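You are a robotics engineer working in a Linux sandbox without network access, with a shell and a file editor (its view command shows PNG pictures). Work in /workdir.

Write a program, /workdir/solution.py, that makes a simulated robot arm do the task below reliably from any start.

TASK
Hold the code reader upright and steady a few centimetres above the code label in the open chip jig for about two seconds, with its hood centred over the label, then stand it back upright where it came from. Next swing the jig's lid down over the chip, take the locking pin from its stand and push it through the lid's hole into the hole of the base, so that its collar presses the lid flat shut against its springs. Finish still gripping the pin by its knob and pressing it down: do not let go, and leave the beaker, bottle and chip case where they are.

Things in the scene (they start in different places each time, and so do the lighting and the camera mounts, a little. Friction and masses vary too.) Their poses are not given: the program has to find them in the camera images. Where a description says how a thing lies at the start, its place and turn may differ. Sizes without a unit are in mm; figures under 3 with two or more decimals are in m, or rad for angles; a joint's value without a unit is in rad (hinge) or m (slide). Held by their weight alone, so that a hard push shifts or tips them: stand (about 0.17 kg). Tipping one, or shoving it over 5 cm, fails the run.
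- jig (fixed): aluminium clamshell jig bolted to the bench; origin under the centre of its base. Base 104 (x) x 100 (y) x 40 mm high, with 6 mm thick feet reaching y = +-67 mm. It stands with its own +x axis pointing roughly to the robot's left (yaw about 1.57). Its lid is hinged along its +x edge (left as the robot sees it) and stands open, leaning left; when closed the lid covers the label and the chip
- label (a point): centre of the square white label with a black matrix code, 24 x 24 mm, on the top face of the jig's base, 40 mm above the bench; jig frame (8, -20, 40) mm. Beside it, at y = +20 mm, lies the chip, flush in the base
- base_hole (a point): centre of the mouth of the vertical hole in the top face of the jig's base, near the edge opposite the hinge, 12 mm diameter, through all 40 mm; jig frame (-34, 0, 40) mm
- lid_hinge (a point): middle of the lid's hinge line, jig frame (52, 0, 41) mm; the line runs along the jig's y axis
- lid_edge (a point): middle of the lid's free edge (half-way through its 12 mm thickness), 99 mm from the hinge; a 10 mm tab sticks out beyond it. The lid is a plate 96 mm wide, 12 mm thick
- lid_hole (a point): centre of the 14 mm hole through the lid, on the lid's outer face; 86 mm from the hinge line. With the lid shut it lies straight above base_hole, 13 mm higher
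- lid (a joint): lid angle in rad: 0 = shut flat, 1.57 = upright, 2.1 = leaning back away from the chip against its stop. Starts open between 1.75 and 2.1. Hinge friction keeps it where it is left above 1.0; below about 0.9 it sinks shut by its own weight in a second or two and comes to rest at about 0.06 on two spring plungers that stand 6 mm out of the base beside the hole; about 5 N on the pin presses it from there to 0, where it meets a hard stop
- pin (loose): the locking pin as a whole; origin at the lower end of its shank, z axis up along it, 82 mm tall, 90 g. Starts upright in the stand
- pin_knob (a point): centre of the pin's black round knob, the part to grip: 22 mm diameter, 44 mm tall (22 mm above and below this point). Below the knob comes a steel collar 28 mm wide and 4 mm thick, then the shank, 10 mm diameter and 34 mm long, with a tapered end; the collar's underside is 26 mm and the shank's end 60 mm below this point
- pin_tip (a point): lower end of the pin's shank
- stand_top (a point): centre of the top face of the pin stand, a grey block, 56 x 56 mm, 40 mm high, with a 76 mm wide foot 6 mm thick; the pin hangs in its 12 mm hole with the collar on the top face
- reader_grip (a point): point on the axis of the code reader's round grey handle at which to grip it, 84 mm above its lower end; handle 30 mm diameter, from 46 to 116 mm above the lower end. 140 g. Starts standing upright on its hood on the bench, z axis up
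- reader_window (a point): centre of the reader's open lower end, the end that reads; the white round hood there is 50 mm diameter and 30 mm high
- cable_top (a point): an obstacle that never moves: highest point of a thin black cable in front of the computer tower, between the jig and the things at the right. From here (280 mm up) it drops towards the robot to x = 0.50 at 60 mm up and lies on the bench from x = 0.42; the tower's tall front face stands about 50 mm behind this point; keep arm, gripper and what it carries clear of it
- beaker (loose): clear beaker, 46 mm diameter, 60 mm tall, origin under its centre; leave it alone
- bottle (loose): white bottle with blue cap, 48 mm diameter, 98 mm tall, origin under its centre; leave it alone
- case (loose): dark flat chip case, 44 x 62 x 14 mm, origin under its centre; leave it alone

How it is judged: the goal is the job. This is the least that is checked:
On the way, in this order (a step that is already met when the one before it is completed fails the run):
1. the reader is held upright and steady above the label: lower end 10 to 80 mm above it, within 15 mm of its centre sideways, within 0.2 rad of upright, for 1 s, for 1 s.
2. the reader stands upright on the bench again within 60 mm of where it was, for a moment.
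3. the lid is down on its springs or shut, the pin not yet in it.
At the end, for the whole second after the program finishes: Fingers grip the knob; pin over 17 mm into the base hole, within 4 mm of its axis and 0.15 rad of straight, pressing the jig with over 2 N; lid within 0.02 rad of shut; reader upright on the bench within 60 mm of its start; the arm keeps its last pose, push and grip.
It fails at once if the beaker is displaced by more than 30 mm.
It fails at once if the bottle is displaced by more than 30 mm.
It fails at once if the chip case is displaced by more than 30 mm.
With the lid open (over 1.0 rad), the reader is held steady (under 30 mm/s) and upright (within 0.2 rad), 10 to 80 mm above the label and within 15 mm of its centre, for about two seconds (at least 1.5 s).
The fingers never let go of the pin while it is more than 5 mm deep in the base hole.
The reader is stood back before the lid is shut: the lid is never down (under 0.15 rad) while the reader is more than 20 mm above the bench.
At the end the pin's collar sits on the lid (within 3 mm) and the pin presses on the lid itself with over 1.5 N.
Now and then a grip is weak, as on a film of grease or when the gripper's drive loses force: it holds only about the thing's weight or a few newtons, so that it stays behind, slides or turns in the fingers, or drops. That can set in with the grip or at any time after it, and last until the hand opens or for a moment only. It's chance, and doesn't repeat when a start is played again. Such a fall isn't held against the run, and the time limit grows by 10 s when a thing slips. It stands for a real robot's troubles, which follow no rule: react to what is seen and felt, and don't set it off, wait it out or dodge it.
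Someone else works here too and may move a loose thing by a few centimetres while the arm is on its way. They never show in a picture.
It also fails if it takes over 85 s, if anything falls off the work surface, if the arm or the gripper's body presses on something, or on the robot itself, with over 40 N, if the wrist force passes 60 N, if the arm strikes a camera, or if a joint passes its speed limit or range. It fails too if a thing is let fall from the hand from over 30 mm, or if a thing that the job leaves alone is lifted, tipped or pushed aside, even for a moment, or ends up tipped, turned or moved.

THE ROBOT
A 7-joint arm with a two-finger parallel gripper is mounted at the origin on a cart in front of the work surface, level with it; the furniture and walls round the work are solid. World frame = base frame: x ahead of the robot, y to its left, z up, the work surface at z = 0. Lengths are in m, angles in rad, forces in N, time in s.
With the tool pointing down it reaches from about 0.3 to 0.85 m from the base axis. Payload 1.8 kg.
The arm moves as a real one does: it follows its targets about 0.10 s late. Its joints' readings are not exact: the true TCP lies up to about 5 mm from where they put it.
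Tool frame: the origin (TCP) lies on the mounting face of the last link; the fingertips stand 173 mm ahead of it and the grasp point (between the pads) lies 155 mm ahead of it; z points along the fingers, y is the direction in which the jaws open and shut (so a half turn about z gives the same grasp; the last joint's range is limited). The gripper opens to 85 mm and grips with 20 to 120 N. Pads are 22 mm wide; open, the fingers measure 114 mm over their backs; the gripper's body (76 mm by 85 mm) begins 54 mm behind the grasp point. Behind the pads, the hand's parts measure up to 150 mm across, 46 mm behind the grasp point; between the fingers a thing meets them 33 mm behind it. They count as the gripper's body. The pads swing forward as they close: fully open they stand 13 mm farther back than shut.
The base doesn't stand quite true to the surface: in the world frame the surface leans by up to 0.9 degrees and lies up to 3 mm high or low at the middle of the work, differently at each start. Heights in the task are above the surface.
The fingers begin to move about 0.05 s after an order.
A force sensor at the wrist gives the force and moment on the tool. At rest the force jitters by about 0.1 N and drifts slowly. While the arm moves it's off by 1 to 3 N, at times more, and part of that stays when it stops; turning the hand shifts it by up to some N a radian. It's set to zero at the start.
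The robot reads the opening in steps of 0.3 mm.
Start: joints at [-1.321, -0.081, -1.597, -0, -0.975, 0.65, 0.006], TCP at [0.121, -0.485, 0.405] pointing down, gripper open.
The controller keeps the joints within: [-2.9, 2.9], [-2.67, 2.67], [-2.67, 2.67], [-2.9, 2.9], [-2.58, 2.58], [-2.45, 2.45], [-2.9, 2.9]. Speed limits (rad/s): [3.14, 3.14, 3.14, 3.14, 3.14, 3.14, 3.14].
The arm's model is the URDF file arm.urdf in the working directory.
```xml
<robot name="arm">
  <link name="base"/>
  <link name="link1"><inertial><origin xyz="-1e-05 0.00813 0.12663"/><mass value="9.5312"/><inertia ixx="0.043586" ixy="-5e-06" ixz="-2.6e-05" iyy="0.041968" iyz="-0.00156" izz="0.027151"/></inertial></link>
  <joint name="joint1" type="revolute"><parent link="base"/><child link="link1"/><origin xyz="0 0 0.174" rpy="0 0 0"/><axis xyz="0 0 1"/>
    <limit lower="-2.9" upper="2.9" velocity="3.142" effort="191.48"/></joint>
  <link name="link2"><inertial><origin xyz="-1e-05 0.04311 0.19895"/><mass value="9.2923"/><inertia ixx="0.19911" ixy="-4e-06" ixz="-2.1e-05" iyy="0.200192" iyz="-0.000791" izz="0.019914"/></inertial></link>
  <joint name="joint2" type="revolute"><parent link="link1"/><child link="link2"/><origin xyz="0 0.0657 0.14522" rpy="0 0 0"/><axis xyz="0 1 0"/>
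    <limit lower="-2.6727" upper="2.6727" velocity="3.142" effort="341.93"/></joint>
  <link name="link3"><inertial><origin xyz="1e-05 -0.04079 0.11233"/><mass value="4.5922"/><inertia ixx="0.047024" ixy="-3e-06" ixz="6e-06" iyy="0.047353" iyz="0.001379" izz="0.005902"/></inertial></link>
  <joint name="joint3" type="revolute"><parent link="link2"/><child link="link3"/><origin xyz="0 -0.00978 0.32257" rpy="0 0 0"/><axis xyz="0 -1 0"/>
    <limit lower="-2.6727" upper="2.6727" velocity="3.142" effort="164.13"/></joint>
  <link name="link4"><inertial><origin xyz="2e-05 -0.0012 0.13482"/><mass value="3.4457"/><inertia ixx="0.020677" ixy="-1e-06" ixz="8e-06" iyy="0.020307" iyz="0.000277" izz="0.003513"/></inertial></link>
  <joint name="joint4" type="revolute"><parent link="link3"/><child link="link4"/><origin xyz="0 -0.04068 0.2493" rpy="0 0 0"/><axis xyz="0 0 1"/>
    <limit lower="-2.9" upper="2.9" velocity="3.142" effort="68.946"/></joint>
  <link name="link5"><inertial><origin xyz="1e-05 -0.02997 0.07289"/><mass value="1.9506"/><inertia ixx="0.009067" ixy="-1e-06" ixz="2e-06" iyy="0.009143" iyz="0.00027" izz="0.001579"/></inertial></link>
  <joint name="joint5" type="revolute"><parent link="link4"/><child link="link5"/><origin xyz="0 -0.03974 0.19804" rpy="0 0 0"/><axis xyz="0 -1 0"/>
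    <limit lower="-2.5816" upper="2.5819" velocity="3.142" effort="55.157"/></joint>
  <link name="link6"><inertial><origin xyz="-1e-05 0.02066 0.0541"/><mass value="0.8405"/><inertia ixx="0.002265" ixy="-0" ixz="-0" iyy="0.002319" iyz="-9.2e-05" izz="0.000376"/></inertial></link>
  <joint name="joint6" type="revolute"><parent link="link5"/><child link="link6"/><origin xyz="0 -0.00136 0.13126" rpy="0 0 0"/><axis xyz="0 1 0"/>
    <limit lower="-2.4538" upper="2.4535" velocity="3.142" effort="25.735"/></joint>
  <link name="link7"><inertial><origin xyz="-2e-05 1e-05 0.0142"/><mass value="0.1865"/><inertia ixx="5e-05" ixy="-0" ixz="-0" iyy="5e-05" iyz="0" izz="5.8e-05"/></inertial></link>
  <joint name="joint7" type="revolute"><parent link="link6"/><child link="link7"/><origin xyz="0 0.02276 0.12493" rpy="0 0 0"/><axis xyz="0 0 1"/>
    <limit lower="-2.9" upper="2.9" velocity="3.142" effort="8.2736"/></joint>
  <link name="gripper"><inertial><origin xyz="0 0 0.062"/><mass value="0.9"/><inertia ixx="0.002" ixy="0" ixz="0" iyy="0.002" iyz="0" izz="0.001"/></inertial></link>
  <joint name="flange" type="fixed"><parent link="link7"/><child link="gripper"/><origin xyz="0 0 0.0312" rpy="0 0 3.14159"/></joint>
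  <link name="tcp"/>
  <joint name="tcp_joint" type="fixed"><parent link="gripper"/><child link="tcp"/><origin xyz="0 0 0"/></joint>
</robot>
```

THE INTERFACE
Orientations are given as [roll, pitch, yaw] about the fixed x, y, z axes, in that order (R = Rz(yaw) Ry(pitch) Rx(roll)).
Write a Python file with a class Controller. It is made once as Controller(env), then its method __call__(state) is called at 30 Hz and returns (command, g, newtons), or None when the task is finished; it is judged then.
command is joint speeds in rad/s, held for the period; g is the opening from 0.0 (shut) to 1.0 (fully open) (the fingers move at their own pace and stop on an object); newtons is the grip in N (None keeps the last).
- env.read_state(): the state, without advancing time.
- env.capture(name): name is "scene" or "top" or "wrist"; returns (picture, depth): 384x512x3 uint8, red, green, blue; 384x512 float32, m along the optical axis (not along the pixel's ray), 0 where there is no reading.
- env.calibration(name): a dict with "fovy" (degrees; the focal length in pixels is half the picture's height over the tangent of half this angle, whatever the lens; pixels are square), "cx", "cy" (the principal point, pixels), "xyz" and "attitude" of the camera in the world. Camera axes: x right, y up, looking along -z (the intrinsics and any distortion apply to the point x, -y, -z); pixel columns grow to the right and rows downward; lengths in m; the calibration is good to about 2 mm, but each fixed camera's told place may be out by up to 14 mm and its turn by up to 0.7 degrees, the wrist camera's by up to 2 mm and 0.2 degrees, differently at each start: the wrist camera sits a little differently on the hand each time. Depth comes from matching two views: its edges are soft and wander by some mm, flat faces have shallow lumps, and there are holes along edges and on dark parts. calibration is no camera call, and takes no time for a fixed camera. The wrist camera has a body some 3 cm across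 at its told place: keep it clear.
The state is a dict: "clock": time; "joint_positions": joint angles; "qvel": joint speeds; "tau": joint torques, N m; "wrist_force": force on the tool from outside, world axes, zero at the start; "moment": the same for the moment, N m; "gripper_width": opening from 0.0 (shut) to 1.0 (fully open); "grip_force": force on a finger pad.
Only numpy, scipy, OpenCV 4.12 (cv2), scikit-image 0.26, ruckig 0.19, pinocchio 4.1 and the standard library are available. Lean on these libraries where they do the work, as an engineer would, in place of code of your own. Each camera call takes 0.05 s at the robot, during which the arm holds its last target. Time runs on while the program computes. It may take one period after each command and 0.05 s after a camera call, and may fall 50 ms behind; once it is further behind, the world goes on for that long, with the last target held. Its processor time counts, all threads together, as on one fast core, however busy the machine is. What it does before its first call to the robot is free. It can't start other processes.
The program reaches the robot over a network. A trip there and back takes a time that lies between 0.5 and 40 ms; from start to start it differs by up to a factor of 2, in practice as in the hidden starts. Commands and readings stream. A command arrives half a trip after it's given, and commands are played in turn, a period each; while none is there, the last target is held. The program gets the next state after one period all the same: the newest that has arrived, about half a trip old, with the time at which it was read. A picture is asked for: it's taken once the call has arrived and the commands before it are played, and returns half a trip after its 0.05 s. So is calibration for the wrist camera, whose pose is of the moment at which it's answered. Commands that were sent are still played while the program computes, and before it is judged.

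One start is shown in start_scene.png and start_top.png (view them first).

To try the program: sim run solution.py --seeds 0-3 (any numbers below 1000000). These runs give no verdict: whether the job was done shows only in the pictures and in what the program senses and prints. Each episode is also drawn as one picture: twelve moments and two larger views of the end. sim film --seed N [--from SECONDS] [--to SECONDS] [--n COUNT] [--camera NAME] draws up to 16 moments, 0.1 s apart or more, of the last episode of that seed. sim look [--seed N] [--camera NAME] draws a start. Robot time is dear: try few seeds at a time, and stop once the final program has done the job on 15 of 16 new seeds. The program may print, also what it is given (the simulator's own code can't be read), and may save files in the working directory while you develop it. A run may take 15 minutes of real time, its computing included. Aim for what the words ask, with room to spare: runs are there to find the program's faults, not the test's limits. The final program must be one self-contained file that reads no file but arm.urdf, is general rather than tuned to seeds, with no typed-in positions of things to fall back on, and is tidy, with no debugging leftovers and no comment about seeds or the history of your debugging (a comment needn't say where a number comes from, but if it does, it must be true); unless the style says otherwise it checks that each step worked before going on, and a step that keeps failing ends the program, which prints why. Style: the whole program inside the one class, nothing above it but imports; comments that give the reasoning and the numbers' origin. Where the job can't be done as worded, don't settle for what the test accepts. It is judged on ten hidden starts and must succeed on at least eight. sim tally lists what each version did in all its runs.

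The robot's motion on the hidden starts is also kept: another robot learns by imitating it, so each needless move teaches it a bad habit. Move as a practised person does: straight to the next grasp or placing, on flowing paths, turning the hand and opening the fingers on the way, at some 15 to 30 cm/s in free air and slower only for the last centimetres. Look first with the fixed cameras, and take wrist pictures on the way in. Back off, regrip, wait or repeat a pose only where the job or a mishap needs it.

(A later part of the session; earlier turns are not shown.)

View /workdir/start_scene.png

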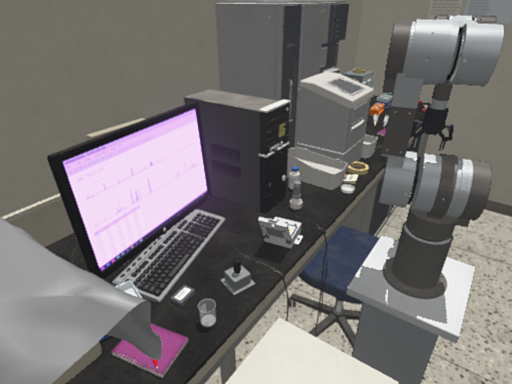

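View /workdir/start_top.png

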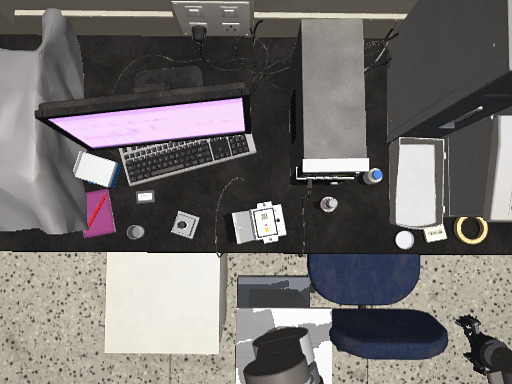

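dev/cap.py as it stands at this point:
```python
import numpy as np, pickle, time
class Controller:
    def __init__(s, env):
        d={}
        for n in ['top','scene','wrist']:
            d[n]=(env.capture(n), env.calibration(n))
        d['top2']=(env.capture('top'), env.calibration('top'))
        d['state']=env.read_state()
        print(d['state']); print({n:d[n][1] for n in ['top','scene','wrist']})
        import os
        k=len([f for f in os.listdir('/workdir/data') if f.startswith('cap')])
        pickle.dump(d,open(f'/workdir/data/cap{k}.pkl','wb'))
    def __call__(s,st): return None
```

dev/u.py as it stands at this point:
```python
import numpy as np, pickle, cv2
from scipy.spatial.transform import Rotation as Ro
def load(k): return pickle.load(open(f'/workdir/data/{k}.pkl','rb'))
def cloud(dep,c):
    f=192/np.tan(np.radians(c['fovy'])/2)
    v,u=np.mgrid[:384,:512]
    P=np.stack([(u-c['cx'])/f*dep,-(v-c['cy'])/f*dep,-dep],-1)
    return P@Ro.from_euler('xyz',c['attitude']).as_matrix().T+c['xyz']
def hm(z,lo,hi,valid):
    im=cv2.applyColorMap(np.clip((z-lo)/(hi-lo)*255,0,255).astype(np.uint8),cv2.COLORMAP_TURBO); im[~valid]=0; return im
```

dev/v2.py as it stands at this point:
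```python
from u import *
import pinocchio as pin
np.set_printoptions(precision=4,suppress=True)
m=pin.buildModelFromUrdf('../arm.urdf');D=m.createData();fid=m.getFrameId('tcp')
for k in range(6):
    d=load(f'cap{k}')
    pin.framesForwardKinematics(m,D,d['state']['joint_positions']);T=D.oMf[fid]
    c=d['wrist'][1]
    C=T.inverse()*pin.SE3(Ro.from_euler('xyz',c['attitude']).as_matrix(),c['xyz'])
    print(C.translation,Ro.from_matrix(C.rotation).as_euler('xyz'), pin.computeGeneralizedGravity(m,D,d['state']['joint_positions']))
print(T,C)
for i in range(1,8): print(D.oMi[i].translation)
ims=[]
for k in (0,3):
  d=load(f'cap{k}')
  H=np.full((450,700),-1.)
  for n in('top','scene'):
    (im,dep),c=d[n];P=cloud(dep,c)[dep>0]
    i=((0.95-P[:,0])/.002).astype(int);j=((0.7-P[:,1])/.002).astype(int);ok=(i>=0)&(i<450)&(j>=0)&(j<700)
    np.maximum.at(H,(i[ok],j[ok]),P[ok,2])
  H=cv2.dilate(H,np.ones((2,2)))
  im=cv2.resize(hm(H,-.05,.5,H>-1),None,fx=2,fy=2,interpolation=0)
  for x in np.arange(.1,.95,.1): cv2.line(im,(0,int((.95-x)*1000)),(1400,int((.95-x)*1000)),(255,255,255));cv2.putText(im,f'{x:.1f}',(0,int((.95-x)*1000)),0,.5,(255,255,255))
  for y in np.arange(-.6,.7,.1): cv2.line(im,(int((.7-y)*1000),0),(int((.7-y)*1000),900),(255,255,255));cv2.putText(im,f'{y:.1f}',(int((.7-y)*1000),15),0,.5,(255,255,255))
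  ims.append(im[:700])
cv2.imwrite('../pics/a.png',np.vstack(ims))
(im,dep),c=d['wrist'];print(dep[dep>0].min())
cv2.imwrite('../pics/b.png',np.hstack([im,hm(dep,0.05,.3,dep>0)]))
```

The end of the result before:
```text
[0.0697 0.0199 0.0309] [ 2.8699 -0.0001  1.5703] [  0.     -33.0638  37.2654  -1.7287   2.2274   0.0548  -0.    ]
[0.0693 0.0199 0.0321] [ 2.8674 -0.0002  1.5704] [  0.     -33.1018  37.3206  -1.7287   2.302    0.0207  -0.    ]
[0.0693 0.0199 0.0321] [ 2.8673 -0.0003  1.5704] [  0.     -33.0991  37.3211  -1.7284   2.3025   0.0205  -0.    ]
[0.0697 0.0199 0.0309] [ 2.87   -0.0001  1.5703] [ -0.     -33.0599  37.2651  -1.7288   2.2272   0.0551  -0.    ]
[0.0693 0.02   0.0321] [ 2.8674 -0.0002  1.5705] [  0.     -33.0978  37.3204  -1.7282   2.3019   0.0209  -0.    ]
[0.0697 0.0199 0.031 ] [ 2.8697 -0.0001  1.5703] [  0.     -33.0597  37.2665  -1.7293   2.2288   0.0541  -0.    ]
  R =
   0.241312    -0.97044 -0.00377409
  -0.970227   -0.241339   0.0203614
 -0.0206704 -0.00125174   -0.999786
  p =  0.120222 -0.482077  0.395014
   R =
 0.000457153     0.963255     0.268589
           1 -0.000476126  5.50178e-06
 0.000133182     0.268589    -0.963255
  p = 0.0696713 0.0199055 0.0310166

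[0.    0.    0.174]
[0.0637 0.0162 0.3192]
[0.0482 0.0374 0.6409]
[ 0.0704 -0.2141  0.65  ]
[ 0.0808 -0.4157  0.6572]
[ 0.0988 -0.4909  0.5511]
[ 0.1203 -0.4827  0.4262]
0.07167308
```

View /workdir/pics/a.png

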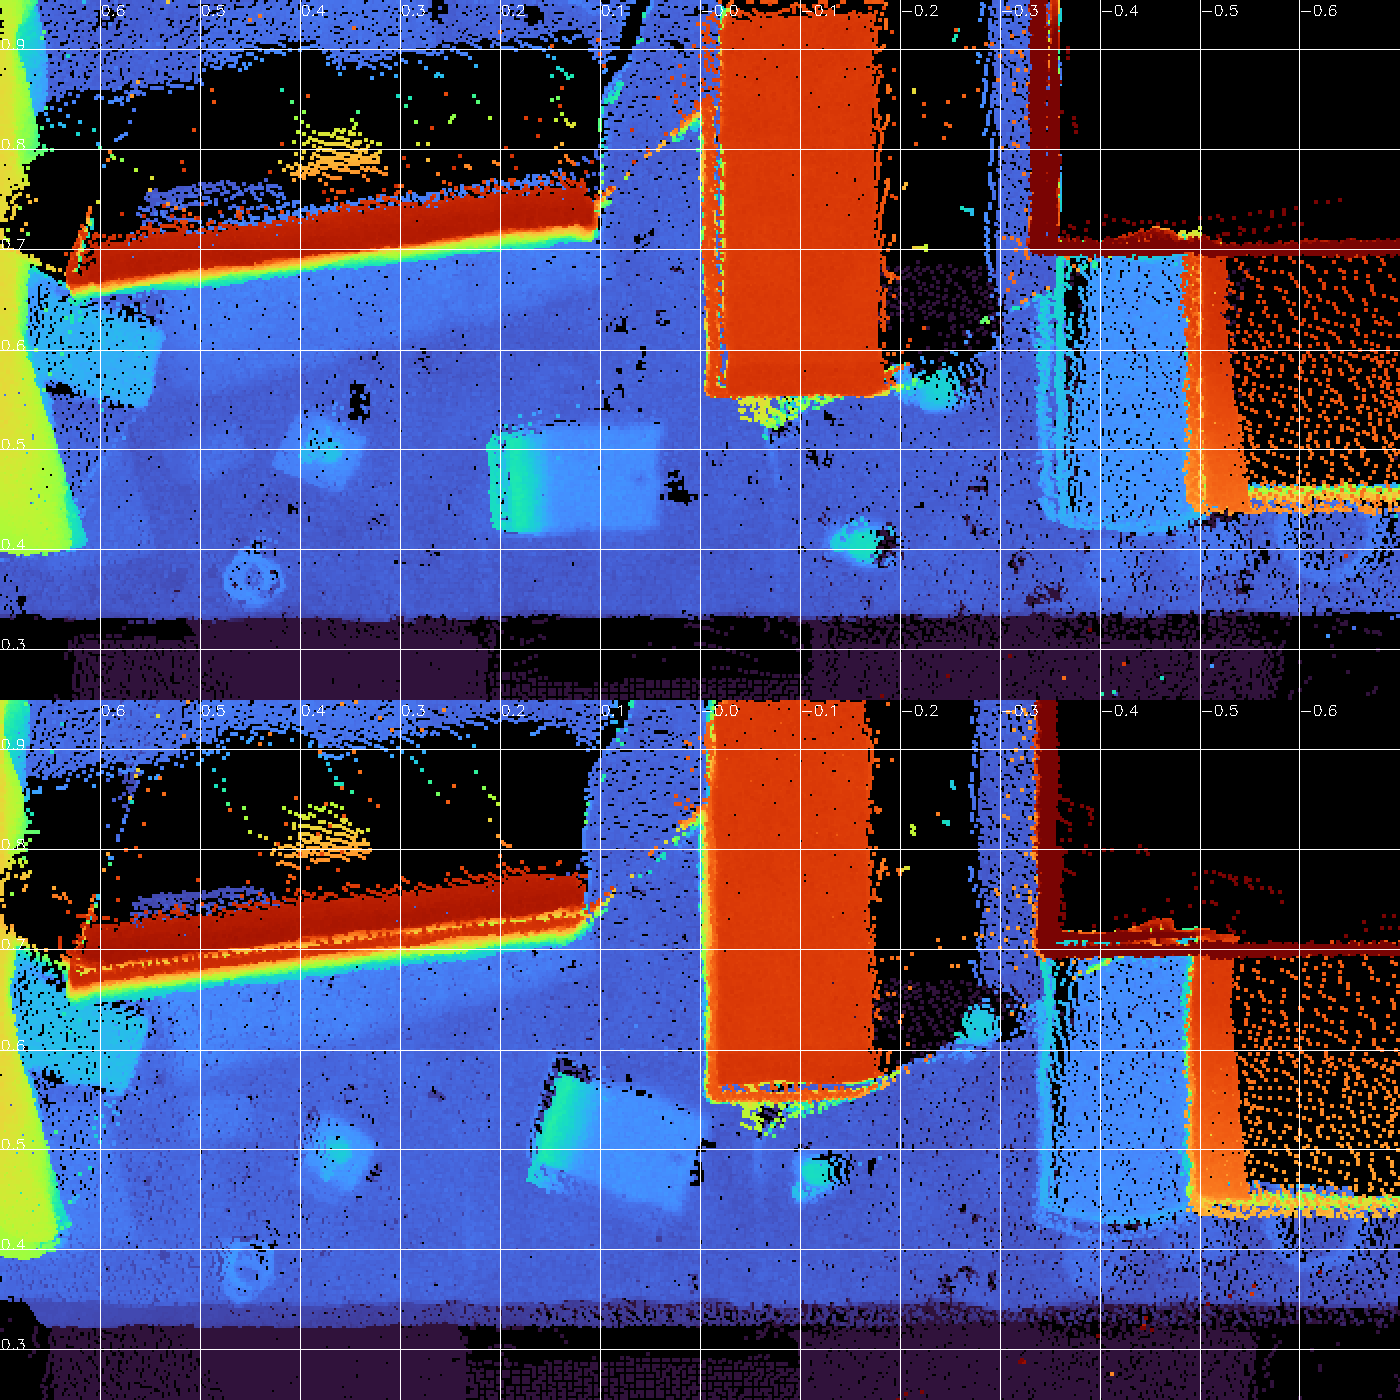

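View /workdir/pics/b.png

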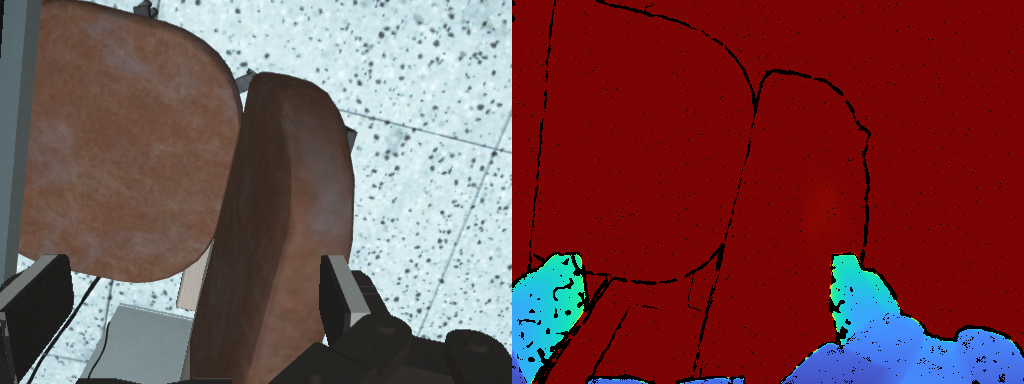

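```bash
cd /workdir; sed -i 's/^        print(d\[.state.*$//' dev/cap.py; sed -i "s/k=len.*/k=str(time.time_ns())[-9:]/" dev/cap.py; sim run dev/cap.py --seeds 6-21 | tail -1; cd data; i=6; for f in $(ls -tr cap?????????.pkl); do mv $f cap$i.pkl; i=$((i+1)); done; ls
cd ../dev; cat > v3.py <<'E'
from u import *
ims=[]
for k in range(6,22):
    (im,dep),c=load(f'cap{k}')['top']
    ims.append(cv2.resize(im[150:270,110:410,::-1],None,fx=1.6,fy=1.6,interpolation=cv2.INTER_CUBIC))
cv2.imwrite('../pics/a.png',np.vstack([np.hstack(ims[i:i+4]) for i in range(0,16,4)]))
E
python3 v3.py
```

View /workdir/pics/a.png

```text
16 run
cap0.pkl
cap1.pkl
cap10.pkl
cap11.pkl
cap12.pkl
cap13.pkl
cap14.pkl
cap15.pkl
cap16.pkl
cap17.pkl
cap18.pkl
cap19.pkl
cap2.pkl
cap20.pkl
cap21.pkl
cap3.pkl
cap4.pkl
cap5.pkl
cap6.pkl
cap7.pkl
cap8.pkl
cap9.pkl
```

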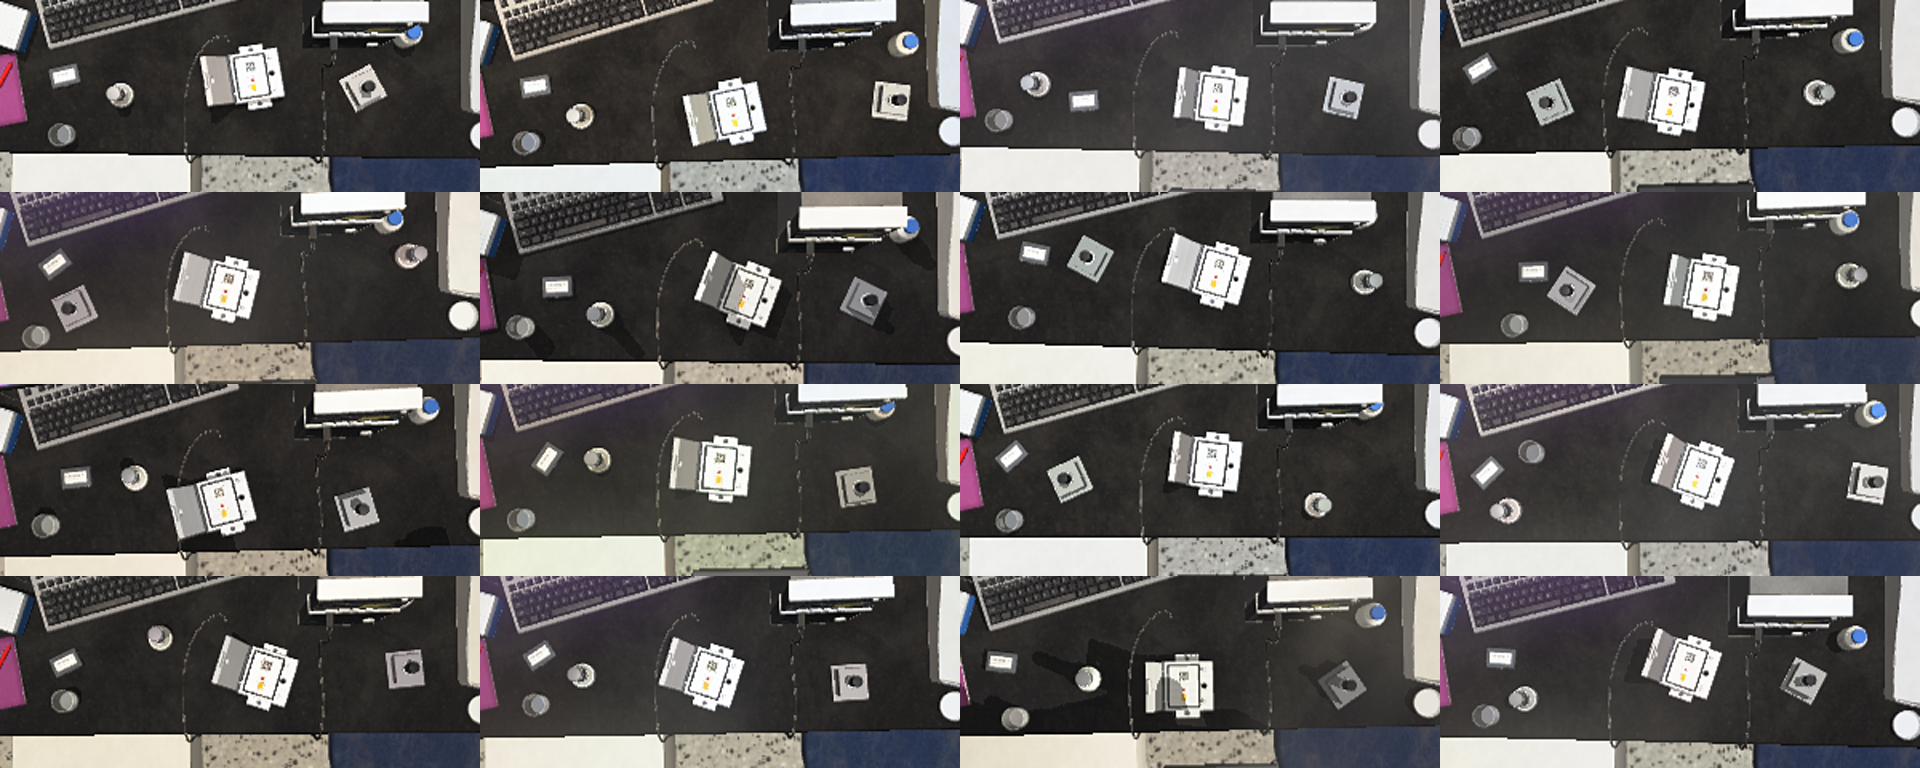

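```bash
cd /workdir/dev; cat > top.py <<'E'
from u import *
from scipy import ndimage as ndi
import time
def plane(P):
    r=np.hypot(P[:,0],P[:,1]); Q=P[(r>.3)&(r<.85)&(P[:,0]>.25)&(abs(P[:,2])<.04)][::3]
    c=np.array([0,0,np.median(Q[:,2])]);A=np.c_[Q[:,:2],np.ones(len(Q))]
    for tol in(.015,.008,.005,.004):
        k=abs(A@c-Q[:,2])<tol;c=np.linalg.lstsq(A[k],Q[k,2],rcond=None)[0]
    return c
def detect(im,dep,cam):
    P=cloud(dep,cam);ok=dep>0;c=plane(P[ok]);h=P[...,2]-P[...,:2]@c[:2]-c[2]
    r=np.hypot(P[...,0],P[...,1]);near=ok&(r>.3)&(r<.85)&(P[...,0]>.25)
    Q=np.c_[P[near][:,:2],h[near]]
    hs=ndi.median_filter(np.where(near,h,0).astype(np.float32),3)
    peaks=np.argwhere((hs==ndi.maximum_filter(hs,9))&(hs>.055)&(hs<.16)&near)
    out=[]
    for v,u in peaks:
        N=Q[np.hypot(*(Q[:,:2]-P[v,u,:2]).T)<.07]
        top=N[(N[:,2]>hs[v,u]-.012)&(np.hypot(*(N[:,:2]-P[v,u,:2]).T)<.025)]
        xy=top[:,:2].mean(0);d=np.hypot(*(N[:,:2]-xy).T)
        prof=[np.median(N[(d>=a)&(d<b),2]) if ((d>=a)&(d<b)).any() else np.nan for a,b in((0,.008),(.019,.025),(.042,.055))]
        out.append((xy,np.array(prof),len(top)))
    return out,Q,c
if __name__=='__main__':
  np.set_printoptions(precision=3,suppress=True)
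  for k in range(22):
    (im,dep),cam=load(f'cap{k}')['top'];t=time.time();o,Q,c=detect(im,dep,cam)
    print(k,c,round(time.time()-t,3))
    for xy,p,n in o:
        if p[2]<.02 and p[0]>.05: print('   ',xy,p,n)
E
python3 top.py
```

```text
0 [ 0.013 -0.002  0.003] 0.104
    [0.571 0.592] [0.068 0.066 0.008] 159
    [0.57  0.561] [0.068 0.055 0.008] 111
    [0.499 0.186] [0.125 0.079 0.006] 38
    [0.499 0.37 ] [0.083 0.039 0.001] 26
    [0.499 0.37 ] [0.083 0.039 0.001] 26
    [0.44 0.18] [0.126 0.092 0.007] 62
    [ 0.405 -0.161] [0.115 0.021 0.   ] 52
1 [-0.015  0.008  0.001] 0.084
    [0.568 0.608] [0.074 0.071 0.002] 155
    [0.568 0.602] [0.074 0.064 0.002] 186
    [0.566 0.606] [0.075 0.066 0.002] 167
    [0.565 0.607] [0.076 0.066 0.002] 155
    [ 0.438 -0.334] [0.051 0.007 0.005] 43
    [ 0.417 -0.171] [0.113 0.019 0.   ] 46
    [ 0.417 -0.171] [0.113 0.019 0.   ] 46
    [ 0.417 -0.171] [0.113 0.019 0.   ] 46
    [ 0.417 -0.171] [0.113 0.019 0.   ] 46
    [0.415 0.197] [0.128 0.094 0.005] 45
    [0.414 0.197] [0.128 0.094 0.005] 48
    [0.417 0.332] [0.083 0.04  0.001] 30
    [0.417 0.332] [0.083 0.04  0.001] 30
2 [-0.005  0.011  0.009] 0.066
    [0.591 0.58 ] [0.071 0.065 0.006] 176
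    [ 0.544 -0.247] [0.115 0.027 0.001] 47
    [0.492 0.149] [0.13  0.089 0.005] 42
    [0.459 0.163] [0.126 0.088 0.009] 54
    [0.432 0.401] [0.083 0.04  0.001] 25
3 [0.008 0.014 0.006] 0.09
    [0.594 0.58 ] [0.071 0.051 0.004] 144
    [0.591 0.583] [0.071 0.056 0.004] 157
    [0.591 0.581] [0.071 0.061 0.004] 146
    [0.581 0.602] [0.069 0.067 0.007] 96
    [0.556 0.138] [0.125 0.087 0.005] 47
    [0.554 0.139] [0.126 0.09  0.006] 52
    [0.517 0.15 ] [0.127 0.095 0.005] 58
    [0.517 0.15 ] [0.126 0.095 0.005] 59
    [0.499 0.36 ] [0.087 0.042 0.   ] 28
    [ 0.478 -0.114] [ 0.113  0.018 -0.   ] 36
    [ 0.478 -0.114] [ 0.113  0.018 -0.   ] 36
4 [-0.004  0.013 -0.013] 0.086
    [ 0.614 -0.289] [0.095 0.036 0.001] 66
    [0.598 0.587] [0.07  0.071 0.01 ] 105
    [0.578 0.6  ] [0.073 0.07  0.009] 134
    [0.576 0.601] [0.074 0.069 0.01 ] 121
    [0.571 0.581] [0.071 0.038 0.007] 99
    [0.571 0.58 ] [0.071 0.044 0.007] 93
    [0.524 0.172] [0.126 0.087 0.005] 47
    [0.525 0.172] [0.125 0.081 0.005] 44
    [0.475 0.18 ] [0.127 0.093 0.007] 65
    [ 0.433 -0.224] [0.084 0.042 0.001] 30
    [0.386 0.364] [ 0.115  0.018 -0.001] 46
5 [-0.014 -0.     0.002] 0.082
    [ 0.553 -0.253] [0.098 0.037 0.002] 53
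    [0.577 0.595] [0.075 0.073 0.002] 178
    [0.574 0.593] [0.076 0.071 0.002] 193
    [0.576 0.584] [0.075 0.063 0.005] 152
    [0.576 0.582] [0.075 0.065 0.006] 141
    [0.572 0.583] [0.075 0.067 0.004] 144
    [0.573 0.582] [0.075 0.067 0.005] 136
    [0.492 0.131] [0.122 0.091 0.003] 57
    [0.492 0.131] [0.122 0.09  0.003] 55
    [0.48  0.137] [0.123 0.097 0.011] 75
    [0.481 0.137] [0.123 0.098 0.01 ] 73
    [0.454 0.15 ] [0.123 0.099 0.005] 68
    [ 0.431 -0.348] [0.052 0.007 0.004] 42
    [ 0.421 -0.21 ] [0.116 0.023 0.   ] 51
    [ 0.421 -0.21 ] [0.116 0.023 0.   ] 51
    [ 0.419 -0.373] [0.05  0.04  0.015] 60
    [0.429 0.332] [0.083 0.038 0.001] 29
    [0.429 0.332] [0.083 0.038 0.001] 29
6 [-0.006 -0.006 -0.001] 0.068
    [0.594 0.592] [0.07  0.054 0.003] 100
    [0.585 0.587] [0.07  0.041 0.004] 99
    [0.584 0.588] [0.071 0.032 0.004] 88
    [0.529 0.185] [0.122 0.087 0.002] 52
    [0.529 0.184] [0.122 0.089 0.002] 54
    [ 0.492 -0.141] [0.084 0.039 0.001] 33
    [0.487 0.178] [0.128 0.095 0.006] 68
    [0.472 0.366] [ 0.115  0.018 -0.001] 43
    [0.472 0.366] [ 0.115  0.018 -0.001] 43
7 [-0.005 -0.     0.009] 0.081
    [0.592 0.591] [0.07  0.07  0.011] 117
    [ 0.559 -0.297] [0.099 0.037 0.002] 44
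    [0.585 0.565] [0.071 0.064 0.007] 134
    [0.576 0.597] [0.069 0.067 0.008] 126
    [0.575 0.594] [0.07  0.068 0.005] 132
    [0.575 0.592] [0.07  0.069 0.005] 135
    [0.447 0.141] [0.124 0.086 0.002] 48
    [ 0.447 -0.279] [0.085 0.041 0.003] 39
    [ 0.447 -0.279] [0.085 0.041 0.003] 39
    [ 0.447 -0.358] [0.05  0.012 0.016] 40
    [ 0.446 -0.359] [0.051 0.015 0.016] 41
    [0.432 0.368] [ 0.115  0.025 -0.001] 53
    [0.432 0.368] [ 0.115  0.025 -0.001] 53
    [0.432 0.368] [ 0.115  0.025 -0.001] 53
    [0.432 0.368] [ 0.115  0.025 -0.001] 53
    [0.405 0.136] [0.127 0.089 0.004] 58
    [0.404 0.136] [0.127 0.09  0.004] 58
8 [-0.007 -0.004  0.008] 0.071
    [0.596 0.576] [0.074 0.07  0.017] 175
    [0.584 0.592] [0.075 0.073 0.007] 153
    [0.572 0.577] [0.073 0.065 0.007] 168
    [0.482 0.118] [0.128 0.071 0.002] 41
    [0.465 0.423] [0.116 0.029 0.   ] 50
    [0.465 0.423] [0.116 0.029 0.   ] 50
    [0.467 0.12 ] [0.132 0.082 0.015] 58
    [ 0.454 -0.217] [0.088 0.041 0.   ] 30
    [0.431 0.121] [0.132 0.078 0.002] 48
    [0.431 0.121] [0.132 0.077 0.002] 48
9 [ 0.017  0.013 -0.009] 0.079
    [0.576 0.606] [0.072 0.069 0.012] 124
    [ 0.556 -0.274] [0.097 0.047 0.   ] 64
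    [0.57  0.586] [0.073 0.053 0.005] 148
    [ 0.556 -0.274] [0.097 0.047 0.   ] 64
    [0.569 0.586] [0.074 0.05  0.005] 131
    [0.569 0.577] [0.072 0.043 0.007] 104
    [0.569 0.576] [0.072 0.039 0.007] 95
    [0.482 0.168] [0.121 0.088 0.003] 52
    [0.482 0.168] [0.121 0.088 0.003] 52
    [ 0.451 -0.213] [ 0.115  0.028 -0.001] 49
    [0.442 0.176] [0.124 0.099 0.012] 69
    [0.442 0.176] [0.124 0.098 0.014] 69
    [0.44  0.334] [0.083 0.038 0.001] 26
    [0.44  0.334] [0.083 0.038 0.001] 26
10 [-0.011  0.016  0.005] 0.089
    [0.593 0.588] [0.071 0.063 0.007] 139
    [0.594 0.585] [0.071 0.061 0.008] 152
    [0.577 0.606] [0.072 0.071 0.004] 116
    [0.569 0.584] [0.072 0.042 0.006] 91
    [ 0.508 -0.273] [ 0.114  0.019 -0.   ] 46
    [ 0.508 -0.273] [ 0.114  0.019 -0.   ] 46
    [0.502 0.181] [0.123 0.086 0.006] 50
    [0.502 0.181] [0.123 0.086 0.006] 49
    [0.492 0.186] [0.123 0.101 0.009] 67
    [0.489 0.187] [0.124 0.103 0.015] 68
    [0.463 0.193] [0.125 0.099 0.014] 62
    [0.448 0.195] [0.122 0.092 0.007] 50
    [0.448 0.195] [0.122 0.092 0.007] 50
    [0.418 0.427] [0.083 0.039 0.002] 31
11 [ 0.001 -0.005 -0.   ] 0.068
    [0.573 0.579] [0.071 0.067 0.009] 184
    [0.556 0.583] [0.07  0.055 0.011] 161
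    [0.556 0.582] [0.071 0.058 0.012] 153
    [0.473 0.128] [0.128 0.095 0.006] 74
    [0.475 0.127] [0.128 0.092 0.009] 76
    [0.471 0.129] [0.128 0.092 0.005] 74
    [0.471 0.128] [0.128 0.093 0.006] 73
    [0.457 0.131] [0.126 0.078 0.002] 45
    [0.458 0.131] [0.126 0.078 0.003] 46
    [ 0.445 -0.197] [0.083 0.04  0.001] 27
    [0.409 0.34 ] [ 0.115  0.017 -0.   ] 41
    [0.409 0.34 ] [ 0.115  0.017 -0.   ] 41
12 [ 0.013 -0.001 -0.01 ] 0.075
    [0.602 0.583] [0.07  0.05  0.019] 108
    [0.574 0.602] [0.073 0.067 0.002] 115
    [0.574 0.601] [0.073 0.063 0.002] 127
    [0.575 0.599] [0.073 0.06  0.001] 139
    [0.518 0.332] [0.085 0.04  0.   ] 29
    [0.518 0.332] [0.085 0.04  0.   ] 29
    [0.507 0.156] [0.124 0.106 0.01 ] 71
    [ 0.48  -0.243] [ 0.116  0.02  -0.   ] 44
    [ 0.48  -0.243] [ 0.116  0.02  -0.   ] 44
    [ 0.48  -0.243] [ 0.116  0.02  -0.   ] 44
    [ 0.48  -0.243] [ 0.116  0.02  -0.   ] 44
13 [-0.001  0.007  0.005] 0.056
    [0.609 0.576] [0.073 0.033 0.016] 95
    [ 0.477 -0.231] [0.116 0.021 0.   ] 42
    [0.454 0.338] [0.084 0.037 0.   ] 26
    [0.454 0.338] [0.084 0.037 0.   ] 26
    [0.444 0.134] [0.127 0.064 0.004] 42
    [0.443 0.135] [0.127 0.056 0.004] 38
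14 [ 0.006 -0.007  0.   ] 0.081
    [0.598 0.586] [0.07  0.055 0.019] 115
    [0.58  0.603] [0.072 0.069 0.004] 114
    [0.581 0.6  ] [0.072 0.067 0.004] 131
    [0.569 0.598] [0.073 0.055 0.004] 151
    [0.563 0.618] [0.072 0.062 0.011] 88
    [0.484 0.325] [ 0.115  0.03  -0.002] 55
    [0.484 0.325] [ 0.115  0.03  -0.002] 55
    [0.484 0.325] [ 0.115  0.03  -0.002] 55
    [ 0.449 -0.343] [0.056 0.019 0.006] 46
    [ 0.412 -0.129] [0.083 0.039 0.   ] 30
    [ 0.412 -0.129] [0.083 0.039 0.   ] 30
    [0.386 0.226] [0.124 0.089 0.005] 47
15 [-0.003  0.015 -0.   ] 0.091
    [0.576 0.61 ] [0.073 0.071 0.011] 107
    [0.573 0.61 ] [0.073 0.071 0.009] 122
    [0.563 0.619] [0.072 0.07  0.016] 83
    [0.558 0.589] [0.073 0.059 0.008] 135
    [0.491 0.186] [0.126 0.086 0.006] 54
    [0.491 0.186] [0.126 0.086 0.006] 54
    [0.49  0.187] [0.126 0.088 0.007] 59
    [0.49  0.187] [0.126 0.086 0.007] 58
    [0.475 0.354] [ 0.115  0.019 -0.001] 43
    [ 0.412 -0.17 ] [ 0.083  0.038 -0.   ] 21
    [ 0.412 -0.17 ] [ 0.083  0.038 -0.   ] 21
    [ 0.412 -0.17 ] [ 0.083  0.038 -0.   ] 21
16 [ 0.    -0.013  0.005] 0.092
    [ 0.628 -0.361] [0.052 0.008 0.017] 39
    [ 0.628 -0.361] [0.052 0.008 0.017] 39
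    [0.586 0.56 ] [0.071 0.06  0.014] 143
    [0.569 0.57 ] [0.071 0.059 0.011] 160
    [0.515 0.135] [0.129 0.065 0.004] 35
    [0.515 0.135] [0.129 0.067 0.004] 36
    [0.465 0.142] [0.13  0.081 0.005] 46
    [0.465 0.142] [0.13  0.081 0.005] 46
    [0.446 0.37 ] [ 0.082  0.038 -0.001] 25
    [0.446 0.37 ] [ 0.082  0.038 -0.001] 25
    [0.446 0.37 ] [ 0.082  0.038 -0.001] 25
    [0.446 0.37 ] [ 0.082  0.038 -0.001] 25
    [ 0.389 -0.146] [ 0.116  0.013 -0.001] 41
17 [-0.002  0.016  0.004] 0.075
    [0.601 0.584] [0.07  0.057 0.018] 107
    [ 0.59  -0.278] [ 0.096  0.052 -0.001] 66
    [0.574 0.609] [0.07  0.069 0.005] 109
    [0.576 0.591] [0.07  0.064 0.003] 184
    [0.576 0.588] [0.072 0.065 0.003] 176
    [0.571 0.613] [0.071 0.067 0.007] 78
    [0.508 0.134] [0.132 0.077 0.016] 48
    [0.471 0.148] [0.125 0.07  0.004] 43
    [ 0.451 -0.274] [0.084 0.038 0.001] 34
    [0.398 0.455] [ 0.115  0.015 -0.001] 45
18 [ 0.009  0.01  -0.011] 0.057
    [0.601 0.583] [0.072 0.046 0.016] 110
    [0.579 0.592] [0.072 0.052 0.005] 136
    [0.578 0.589] [0.072 0.06  0.006] 116
    [0.538 0.281] [ 0.112  0.014 -0.001] 42
    [ 0.473 -0.226] [0.085 0.041 0.002] 33
    [ 0.473 -0.226] [0.085 0.041 0.002] 33
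    [ 0.473 -0.226] [0.085 0.041 0.002] 33
19 [ 0.009  0.011 -0.013] 0.069
    [0.58  0.601] [0.073 0.047 0.004] 118
    [0.578 0.594] [0.074 0.042 0.004] 100
    [0.578 0.593] [0.073 0.04  0.004] 92
    [0.514 0.195] [0.127 0.086 0.005] 40
    [0.514 0.194] [0.128 0.086 0.005] 39
    [0.512 0.195] [0.127 0.09  0.005] 44
    [0.513 0.195] [0.127 0.088 0.005] 43
    [0.468 0.391] [ 0.116  0.017 -0.   ] 41
    [0.468 0.391] [ 0.116  0.017 -0.   ] 41
    [ 0.451 -0.169] [0.081 0.039 0.001] 23
20 [ 0.005 -0.017  0.011] 0.086
    [0.595 0.575] [0.071 0.068 0.013] 177
    [0.58  0.581] [0.069 0.069 0.005] 181
    [0.575 0.561] [0.071 0.067 0.01 ] 136
    [ 0.562 -0.286] [0.095 0.035 0.   ] 59
    [ 0.562 -0.286] [0.095 0.035 0.   ] 59
    [0.561 0.568] [0.069 0.044 0.01 ] 120
    [0.448 0.167] [0.127 0.052 0.006] 30
    [0.448 0.166] [0.126 0.051 0.005] 30
    [0.441 0.295] [ 0.114  0.026 -0.   ] 49
    [ 0.421 -0.234] [0.086 0.04  0.001] 24
    [ 0.421 -0.234] [0.086 0.04  0.001] 24
    [0.398 0.171] [0.133 0.065 0.005] 45
    [0.398 0.171] [0.133 0.065 0.005] 45
    [0.396 0.171] [0.134 0.063 0.005] 41
    [0.396 0.171] [0.134 0.063 0.005] 41
    [0.395 0.171] [0.133 0.063 0.005] 38
    [0.395 0.171] [0.133 0.063 0.005] 38
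21 [-0.007  0.001  0.014] 0.08
    [ 0.65  -0.335] [0.052 0.007 0.014] 41
    [0.604 0.581] [0.07  0.038 0.016] 72
    [0.594 0.587] [0.069 0.039 0.006] 127
    [0.592 0.587] [0.069 0.045 0.005] 132
    [0.582 0.602] [0.07  0.062 0.005] 90
    [0.582 0.599] [0.07  0.048 0.004] 113
    [0.581 0.601] [0.071 0.053 0.005] 96
    [0.581 0.599] [0.071 0.043 0.005] 112
    [0.58  0.599] [0.071 0.042 0.005] 106
    [0.583 0.591] [0.07  0.036 0.005] 120
    [0.553 0.14 ] [0.133 0.06  0.006] 37
    [ 0.569 -0.262] [0.1   0.039 0.   ] 49
    [ 0.569 -0.262] [0.1   0.039 0.   ] 49
    [ 0.569 -0.262] [0.1   0.039 0.   ] 49
    [ 0.569 -0.262] [0.1   0.039 0.   ] 49
    [0.498 0.157] [0.128 0.061 0.004] 39
    [ 0.479 -0.167] [0.086 0.04  0.002] 24
    [0.432 0.415] [ 0.116  0.016 -0.001] 38
```

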